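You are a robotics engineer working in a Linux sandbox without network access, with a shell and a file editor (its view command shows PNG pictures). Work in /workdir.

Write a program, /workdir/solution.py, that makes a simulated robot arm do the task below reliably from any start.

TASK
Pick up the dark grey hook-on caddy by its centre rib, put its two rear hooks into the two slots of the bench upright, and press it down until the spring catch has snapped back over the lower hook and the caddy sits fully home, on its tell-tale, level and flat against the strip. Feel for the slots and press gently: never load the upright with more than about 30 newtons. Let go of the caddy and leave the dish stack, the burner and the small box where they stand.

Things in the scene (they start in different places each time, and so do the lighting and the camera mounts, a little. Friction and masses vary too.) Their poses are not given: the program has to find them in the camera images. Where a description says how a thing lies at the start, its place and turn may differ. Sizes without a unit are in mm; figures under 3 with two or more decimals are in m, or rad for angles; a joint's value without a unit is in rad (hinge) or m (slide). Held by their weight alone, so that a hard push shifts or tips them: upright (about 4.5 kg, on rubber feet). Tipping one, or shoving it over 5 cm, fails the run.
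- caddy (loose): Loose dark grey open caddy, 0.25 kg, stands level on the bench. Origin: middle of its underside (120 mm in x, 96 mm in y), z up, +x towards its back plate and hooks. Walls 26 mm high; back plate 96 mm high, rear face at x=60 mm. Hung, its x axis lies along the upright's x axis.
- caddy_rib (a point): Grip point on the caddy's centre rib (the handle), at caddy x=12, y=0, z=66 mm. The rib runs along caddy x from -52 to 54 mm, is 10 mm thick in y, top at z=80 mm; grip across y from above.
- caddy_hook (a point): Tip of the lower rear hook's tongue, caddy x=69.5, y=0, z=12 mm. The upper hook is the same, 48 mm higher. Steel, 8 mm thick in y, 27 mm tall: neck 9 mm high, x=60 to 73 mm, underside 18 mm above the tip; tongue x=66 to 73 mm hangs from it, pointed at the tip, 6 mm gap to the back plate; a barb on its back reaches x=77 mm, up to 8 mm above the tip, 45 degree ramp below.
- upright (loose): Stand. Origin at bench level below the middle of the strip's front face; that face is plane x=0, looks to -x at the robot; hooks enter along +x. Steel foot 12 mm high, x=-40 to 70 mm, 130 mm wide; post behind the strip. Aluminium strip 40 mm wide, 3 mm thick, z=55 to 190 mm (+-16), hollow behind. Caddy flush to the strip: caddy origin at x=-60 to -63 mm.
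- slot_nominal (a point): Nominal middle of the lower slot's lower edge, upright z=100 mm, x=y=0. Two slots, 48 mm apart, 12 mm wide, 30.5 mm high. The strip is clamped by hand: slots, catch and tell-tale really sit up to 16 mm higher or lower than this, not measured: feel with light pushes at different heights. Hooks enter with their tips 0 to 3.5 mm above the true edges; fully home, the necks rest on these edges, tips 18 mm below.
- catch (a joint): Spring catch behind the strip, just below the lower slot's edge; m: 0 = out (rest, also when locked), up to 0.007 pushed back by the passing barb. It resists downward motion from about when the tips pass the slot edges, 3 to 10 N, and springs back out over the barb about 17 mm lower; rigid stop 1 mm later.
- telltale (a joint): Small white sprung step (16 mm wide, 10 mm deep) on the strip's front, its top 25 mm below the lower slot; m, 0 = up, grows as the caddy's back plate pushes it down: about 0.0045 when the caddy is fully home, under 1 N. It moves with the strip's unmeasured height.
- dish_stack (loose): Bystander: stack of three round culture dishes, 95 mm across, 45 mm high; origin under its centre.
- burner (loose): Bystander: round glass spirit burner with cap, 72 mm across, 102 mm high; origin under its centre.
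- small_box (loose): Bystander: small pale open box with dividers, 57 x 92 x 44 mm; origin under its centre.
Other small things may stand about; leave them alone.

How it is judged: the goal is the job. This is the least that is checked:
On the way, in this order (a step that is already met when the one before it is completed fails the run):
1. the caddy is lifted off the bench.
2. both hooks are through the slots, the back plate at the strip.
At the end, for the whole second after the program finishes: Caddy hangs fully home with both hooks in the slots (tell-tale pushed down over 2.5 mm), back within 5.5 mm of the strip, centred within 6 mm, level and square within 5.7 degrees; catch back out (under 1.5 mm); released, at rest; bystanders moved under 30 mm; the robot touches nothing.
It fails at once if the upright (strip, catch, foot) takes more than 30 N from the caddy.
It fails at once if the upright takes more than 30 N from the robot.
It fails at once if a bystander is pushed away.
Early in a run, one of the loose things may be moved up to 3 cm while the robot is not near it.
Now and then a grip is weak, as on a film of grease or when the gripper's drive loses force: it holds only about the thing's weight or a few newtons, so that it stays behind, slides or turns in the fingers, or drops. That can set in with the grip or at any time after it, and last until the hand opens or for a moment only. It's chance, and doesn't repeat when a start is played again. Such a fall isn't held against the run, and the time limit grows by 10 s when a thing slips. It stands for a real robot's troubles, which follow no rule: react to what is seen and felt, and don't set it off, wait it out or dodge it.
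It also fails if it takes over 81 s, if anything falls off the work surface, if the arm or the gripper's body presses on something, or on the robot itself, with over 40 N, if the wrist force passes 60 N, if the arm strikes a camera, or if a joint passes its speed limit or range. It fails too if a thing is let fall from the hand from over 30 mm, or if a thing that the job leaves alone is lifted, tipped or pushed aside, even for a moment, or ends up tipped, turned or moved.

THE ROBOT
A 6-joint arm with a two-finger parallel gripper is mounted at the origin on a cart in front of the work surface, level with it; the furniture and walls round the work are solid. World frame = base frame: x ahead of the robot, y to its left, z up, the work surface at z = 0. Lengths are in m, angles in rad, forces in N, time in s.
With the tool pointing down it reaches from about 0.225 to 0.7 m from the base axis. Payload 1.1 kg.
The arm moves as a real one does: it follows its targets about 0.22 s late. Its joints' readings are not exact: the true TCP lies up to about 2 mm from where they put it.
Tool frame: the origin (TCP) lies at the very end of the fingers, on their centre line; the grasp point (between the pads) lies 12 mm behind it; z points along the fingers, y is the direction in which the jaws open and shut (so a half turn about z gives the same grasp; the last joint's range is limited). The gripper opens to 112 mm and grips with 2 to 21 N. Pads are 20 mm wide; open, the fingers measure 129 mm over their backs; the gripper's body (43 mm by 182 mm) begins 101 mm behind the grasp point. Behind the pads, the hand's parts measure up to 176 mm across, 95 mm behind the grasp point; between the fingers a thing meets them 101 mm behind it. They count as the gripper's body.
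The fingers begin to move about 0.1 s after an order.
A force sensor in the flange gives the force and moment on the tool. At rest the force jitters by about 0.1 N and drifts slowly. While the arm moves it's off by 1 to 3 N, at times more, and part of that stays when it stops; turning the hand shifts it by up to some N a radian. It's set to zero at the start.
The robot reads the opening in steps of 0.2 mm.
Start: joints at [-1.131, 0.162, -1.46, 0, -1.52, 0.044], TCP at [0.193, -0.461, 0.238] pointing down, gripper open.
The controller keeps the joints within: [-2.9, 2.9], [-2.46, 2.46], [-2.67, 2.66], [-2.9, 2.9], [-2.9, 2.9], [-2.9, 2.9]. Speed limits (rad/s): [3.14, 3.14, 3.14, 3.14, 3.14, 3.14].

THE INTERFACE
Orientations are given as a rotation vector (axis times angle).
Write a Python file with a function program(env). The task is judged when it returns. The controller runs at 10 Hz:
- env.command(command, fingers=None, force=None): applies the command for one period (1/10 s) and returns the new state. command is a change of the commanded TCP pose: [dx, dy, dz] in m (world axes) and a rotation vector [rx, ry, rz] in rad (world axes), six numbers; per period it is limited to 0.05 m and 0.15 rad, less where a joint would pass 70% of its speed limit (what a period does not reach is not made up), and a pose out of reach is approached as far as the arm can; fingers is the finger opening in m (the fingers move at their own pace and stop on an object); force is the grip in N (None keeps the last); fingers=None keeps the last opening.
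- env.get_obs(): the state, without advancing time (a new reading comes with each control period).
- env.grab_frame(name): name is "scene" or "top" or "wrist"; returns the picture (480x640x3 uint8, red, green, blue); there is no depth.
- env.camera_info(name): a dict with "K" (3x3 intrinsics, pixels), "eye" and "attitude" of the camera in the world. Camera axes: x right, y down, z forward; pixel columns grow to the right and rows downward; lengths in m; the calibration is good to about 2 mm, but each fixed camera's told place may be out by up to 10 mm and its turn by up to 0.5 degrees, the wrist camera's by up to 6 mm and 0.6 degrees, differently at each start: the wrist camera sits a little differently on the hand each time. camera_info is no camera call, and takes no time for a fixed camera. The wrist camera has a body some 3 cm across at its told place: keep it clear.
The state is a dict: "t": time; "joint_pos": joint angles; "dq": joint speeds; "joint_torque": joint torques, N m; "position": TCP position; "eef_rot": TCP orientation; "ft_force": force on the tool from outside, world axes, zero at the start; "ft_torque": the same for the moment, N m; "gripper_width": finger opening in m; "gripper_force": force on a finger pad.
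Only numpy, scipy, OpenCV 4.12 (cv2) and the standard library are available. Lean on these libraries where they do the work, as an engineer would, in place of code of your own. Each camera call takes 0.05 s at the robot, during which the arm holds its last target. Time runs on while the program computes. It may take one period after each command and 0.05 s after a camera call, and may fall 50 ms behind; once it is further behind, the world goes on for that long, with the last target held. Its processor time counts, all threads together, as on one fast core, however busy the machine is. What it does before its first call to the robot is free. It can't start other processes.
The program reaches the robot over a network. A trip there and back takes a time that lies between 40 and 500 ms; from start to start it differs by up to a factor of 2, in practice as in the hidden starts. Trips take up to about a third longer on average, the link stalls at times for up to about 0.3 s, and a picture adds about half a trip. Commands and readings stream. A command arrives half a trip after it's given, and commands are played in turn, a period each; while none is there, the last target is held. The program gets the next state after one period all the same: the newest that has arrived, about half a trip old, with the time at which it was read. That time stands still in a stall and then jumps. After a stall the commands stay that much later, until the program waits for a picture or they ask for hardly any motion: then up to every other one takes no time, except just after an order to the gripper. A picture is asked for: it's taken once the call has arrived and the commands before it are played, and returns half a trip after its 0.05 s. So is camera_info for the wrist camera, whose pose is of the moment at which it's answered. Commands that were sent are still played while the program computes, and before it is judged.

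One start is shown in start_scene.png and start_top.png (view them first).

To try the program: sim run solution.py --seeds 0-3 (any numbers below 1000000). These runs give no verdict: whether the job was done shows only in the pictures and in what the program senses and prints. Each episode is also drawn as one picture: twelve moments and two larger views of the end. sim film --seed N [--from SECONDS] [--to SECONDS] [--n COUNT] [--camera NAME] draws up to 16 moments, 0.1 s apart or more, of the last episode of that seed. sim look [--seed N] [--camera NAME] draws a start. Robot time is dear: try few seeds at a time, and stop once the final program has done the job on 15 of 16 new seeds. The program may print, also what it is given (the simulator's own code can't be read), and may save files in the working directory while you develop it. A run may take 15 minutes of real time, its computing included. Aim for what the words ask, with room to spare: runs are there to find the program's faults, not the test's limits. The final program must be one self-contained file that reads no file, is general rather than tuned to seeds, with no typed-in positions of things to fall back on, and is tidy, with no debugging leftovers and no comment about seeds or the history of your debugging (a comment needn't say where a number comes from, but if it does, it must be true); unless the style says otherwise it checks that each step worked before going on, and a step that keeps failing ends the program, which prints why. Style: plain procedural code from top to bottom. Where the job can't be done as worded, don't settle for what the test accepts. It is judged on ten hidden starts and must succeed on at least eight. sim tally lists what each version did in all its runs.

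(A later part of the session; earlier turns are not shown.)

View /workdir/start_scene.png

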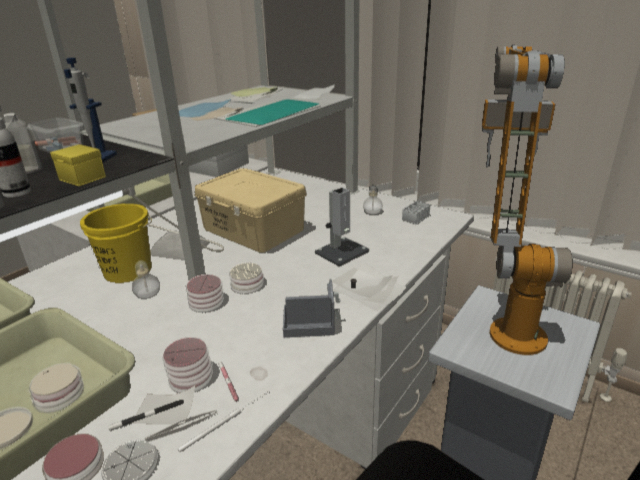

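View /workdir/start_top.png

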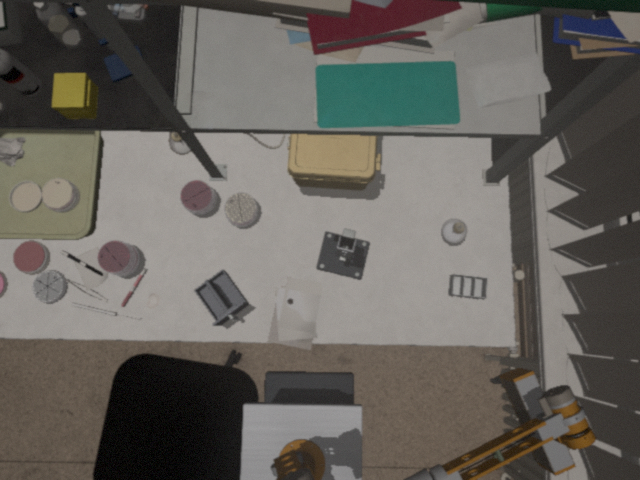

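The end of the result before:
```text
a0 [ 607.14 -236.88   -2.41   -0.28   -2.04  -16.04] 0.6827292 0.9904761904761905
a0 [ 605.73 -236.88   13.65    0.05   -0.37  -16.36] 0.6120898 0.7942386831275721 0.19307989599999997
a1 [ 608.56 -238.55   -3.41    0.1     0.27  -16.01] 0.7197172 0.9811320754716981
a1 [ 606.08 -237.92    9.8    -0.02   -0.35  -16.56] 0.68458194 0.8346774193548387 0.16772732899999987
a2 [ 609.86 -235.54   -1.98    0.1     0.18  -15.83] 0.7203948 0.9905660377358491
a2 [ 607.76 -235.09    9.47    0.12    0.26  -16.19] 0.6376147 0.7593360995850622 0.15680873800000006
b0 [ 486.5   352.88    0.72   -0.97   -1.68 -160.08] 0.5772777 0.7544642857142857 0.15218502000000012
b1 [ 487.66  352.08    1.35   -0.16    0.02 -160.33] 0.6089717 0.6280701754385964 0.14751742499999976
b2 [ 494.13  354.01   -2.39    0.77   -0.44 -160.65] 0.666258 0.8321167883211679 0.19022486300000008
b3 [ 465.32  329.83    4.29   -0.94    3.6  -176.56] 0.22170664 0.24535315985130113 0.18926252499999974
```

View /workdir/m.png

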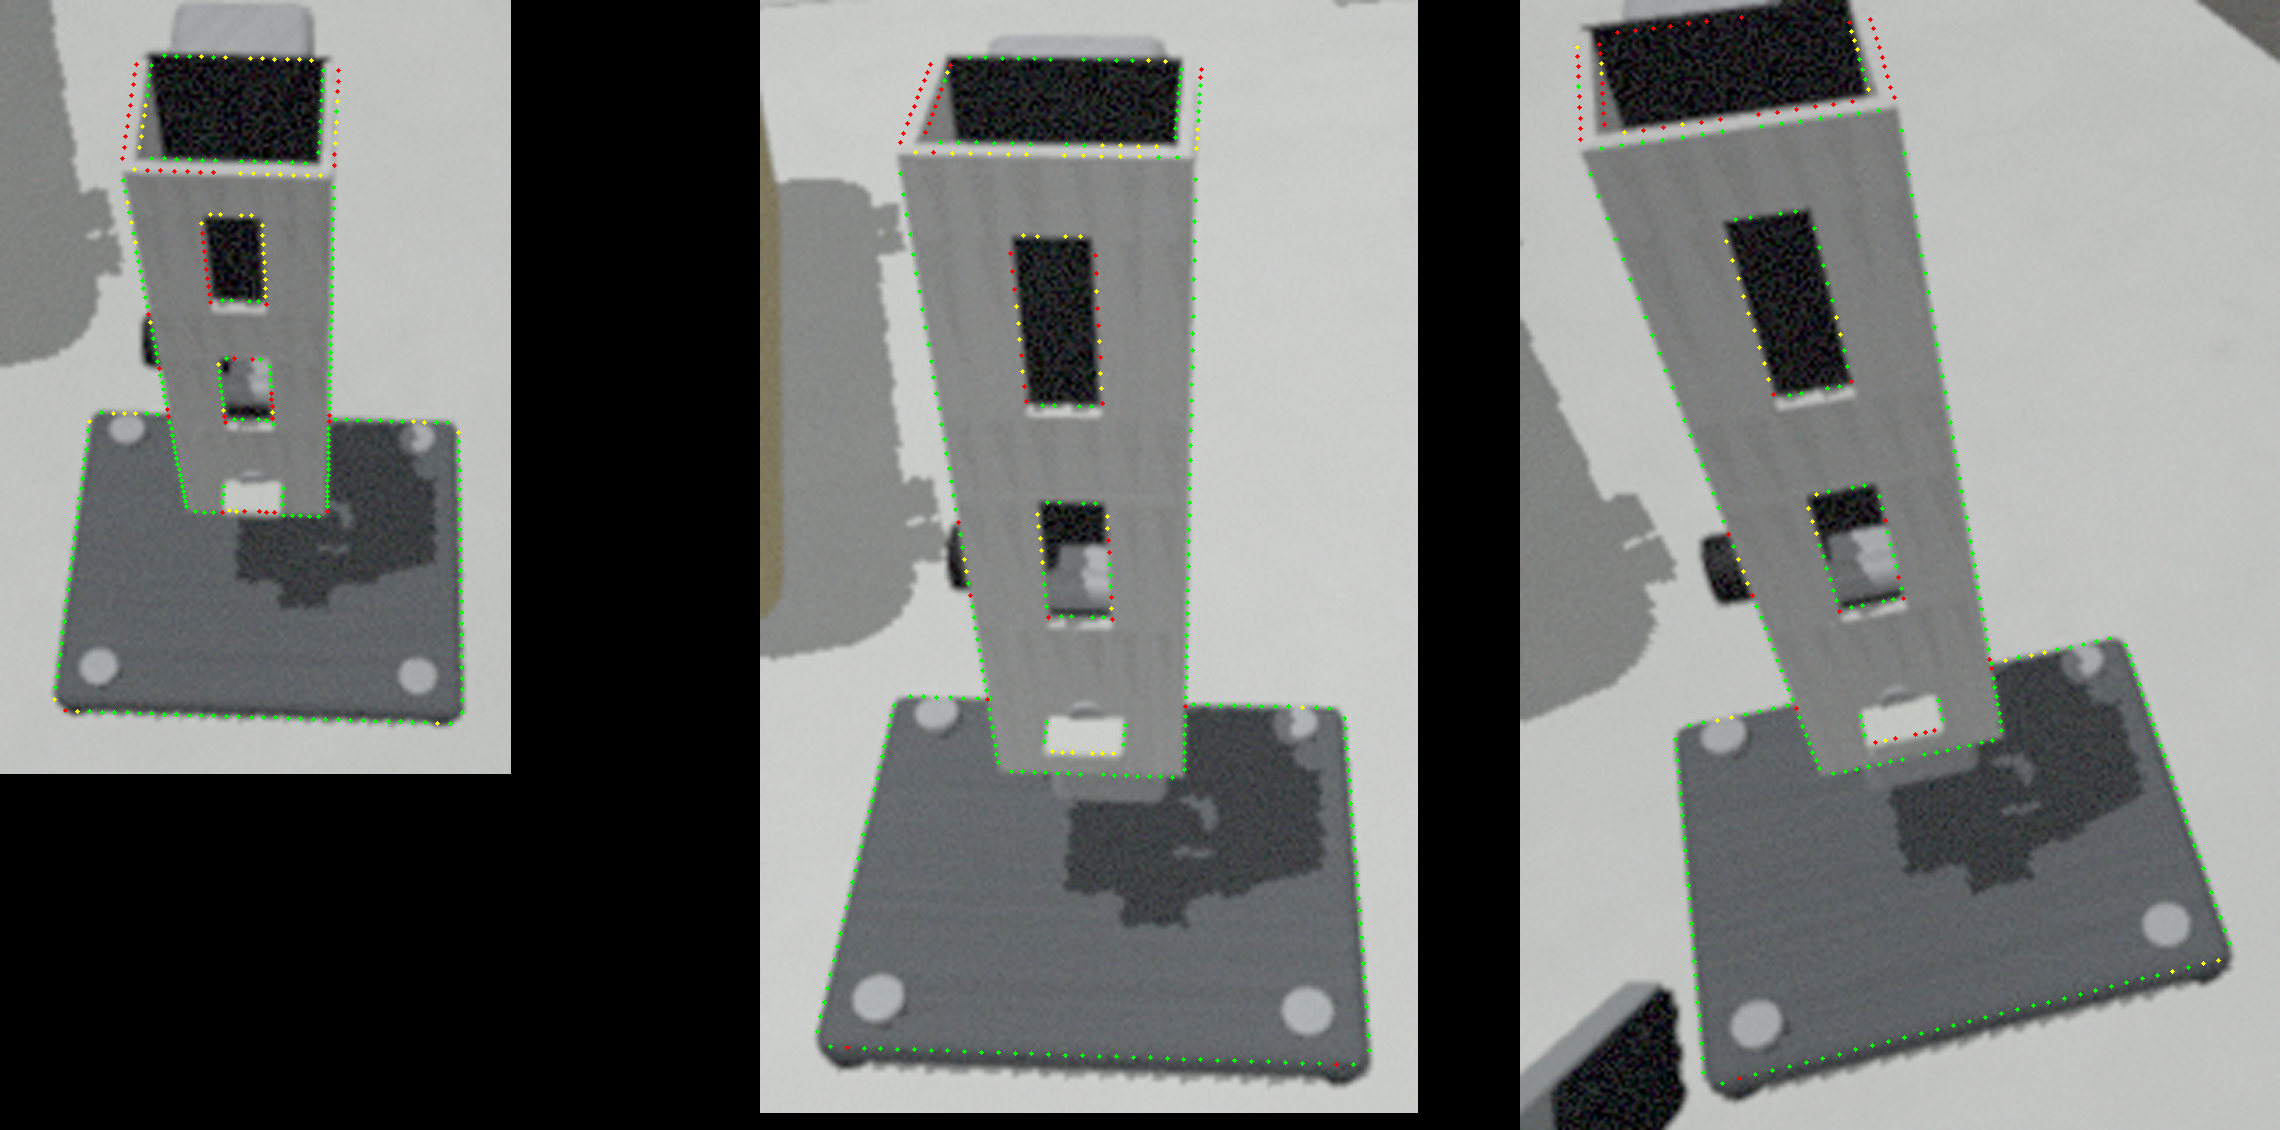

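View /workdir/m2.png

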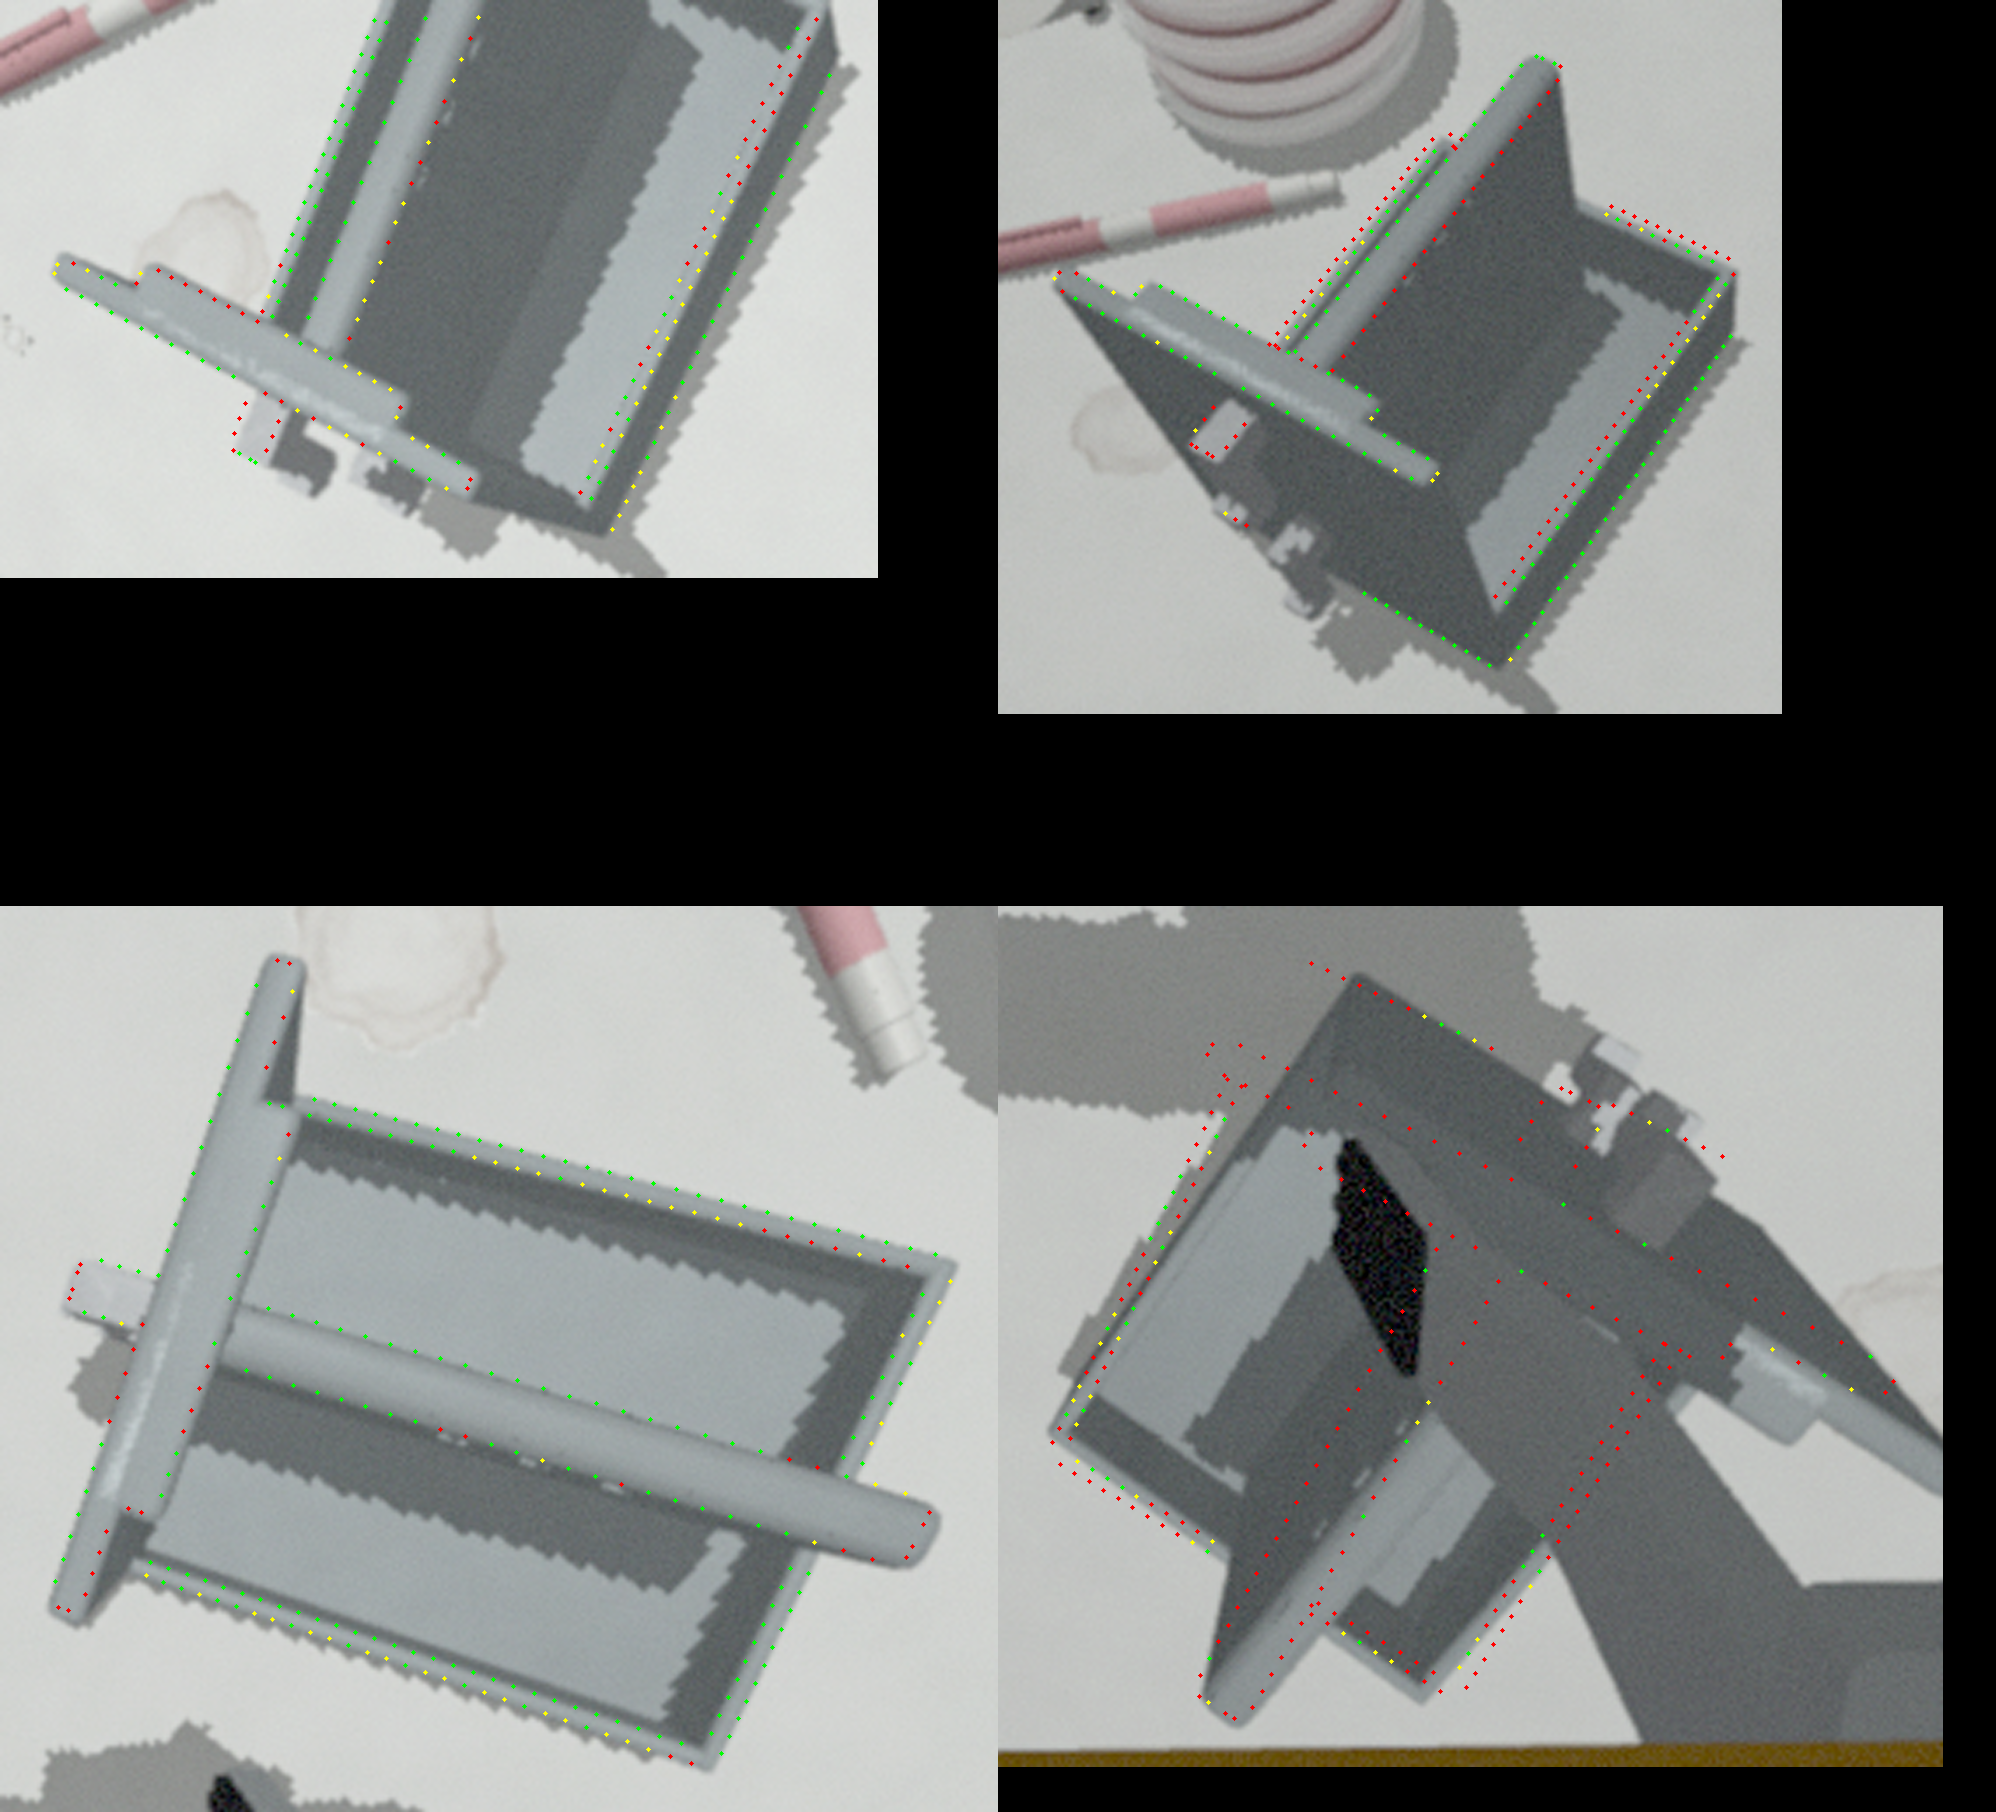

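```bash
cd /workdir; for s in 1 2 3 4 5; do sim look --seed $s --camera wrist; done; for s in 8 9 10 11 12 13 14 15 16 17 18 19 20 21 22 23; do sim look --seed $s --camera top >/dev/null; done; python3 -c "
import cv2,numpy as np
def I(n,x,y,w,h,s): return cv2.resize(np.clip(255*(cv2.imread(n)[y:y+h,x:x+w]/200.)**.6,0,255).astype('u1'),None,fx=s,fy=s,interpolation=cv2.INTER_CUBIC)
r=[np.hstack([I(n,125,255,90,115,3),I(n,385,255,80,115,3)]) for n in [f'pics/look_{i}.png' for i in (9,11,12,13,14,15)]]
a=np.hstack([I('d/a0.png',135,270,70,90,10),I('d/a0.png',390,270,83,90,10)])
cv2.imwrite('m.png',np.vstack([a,np.hstack(r[:3]),np.hstack(r[3:])]))
ims=[cv2.imread(f'pics/look_{i}.png')[120:380,100:540] for i in range(16,32)]
cv2.imwrite('m2.png',np.vstack([np.hstack(ims[i:i+4]) for i in range(0,16,4)]))"
```

View /workdir/m.png

View /workdir/m2.png

```text
picture: /workdir/pics/look_11.png
picture: /workdir/pics/look_12.png
picture: /workdir/pics/look_13.png
picture: /workdir/pics/look_14.png
picture: /workdir/pics/look_15.png
```

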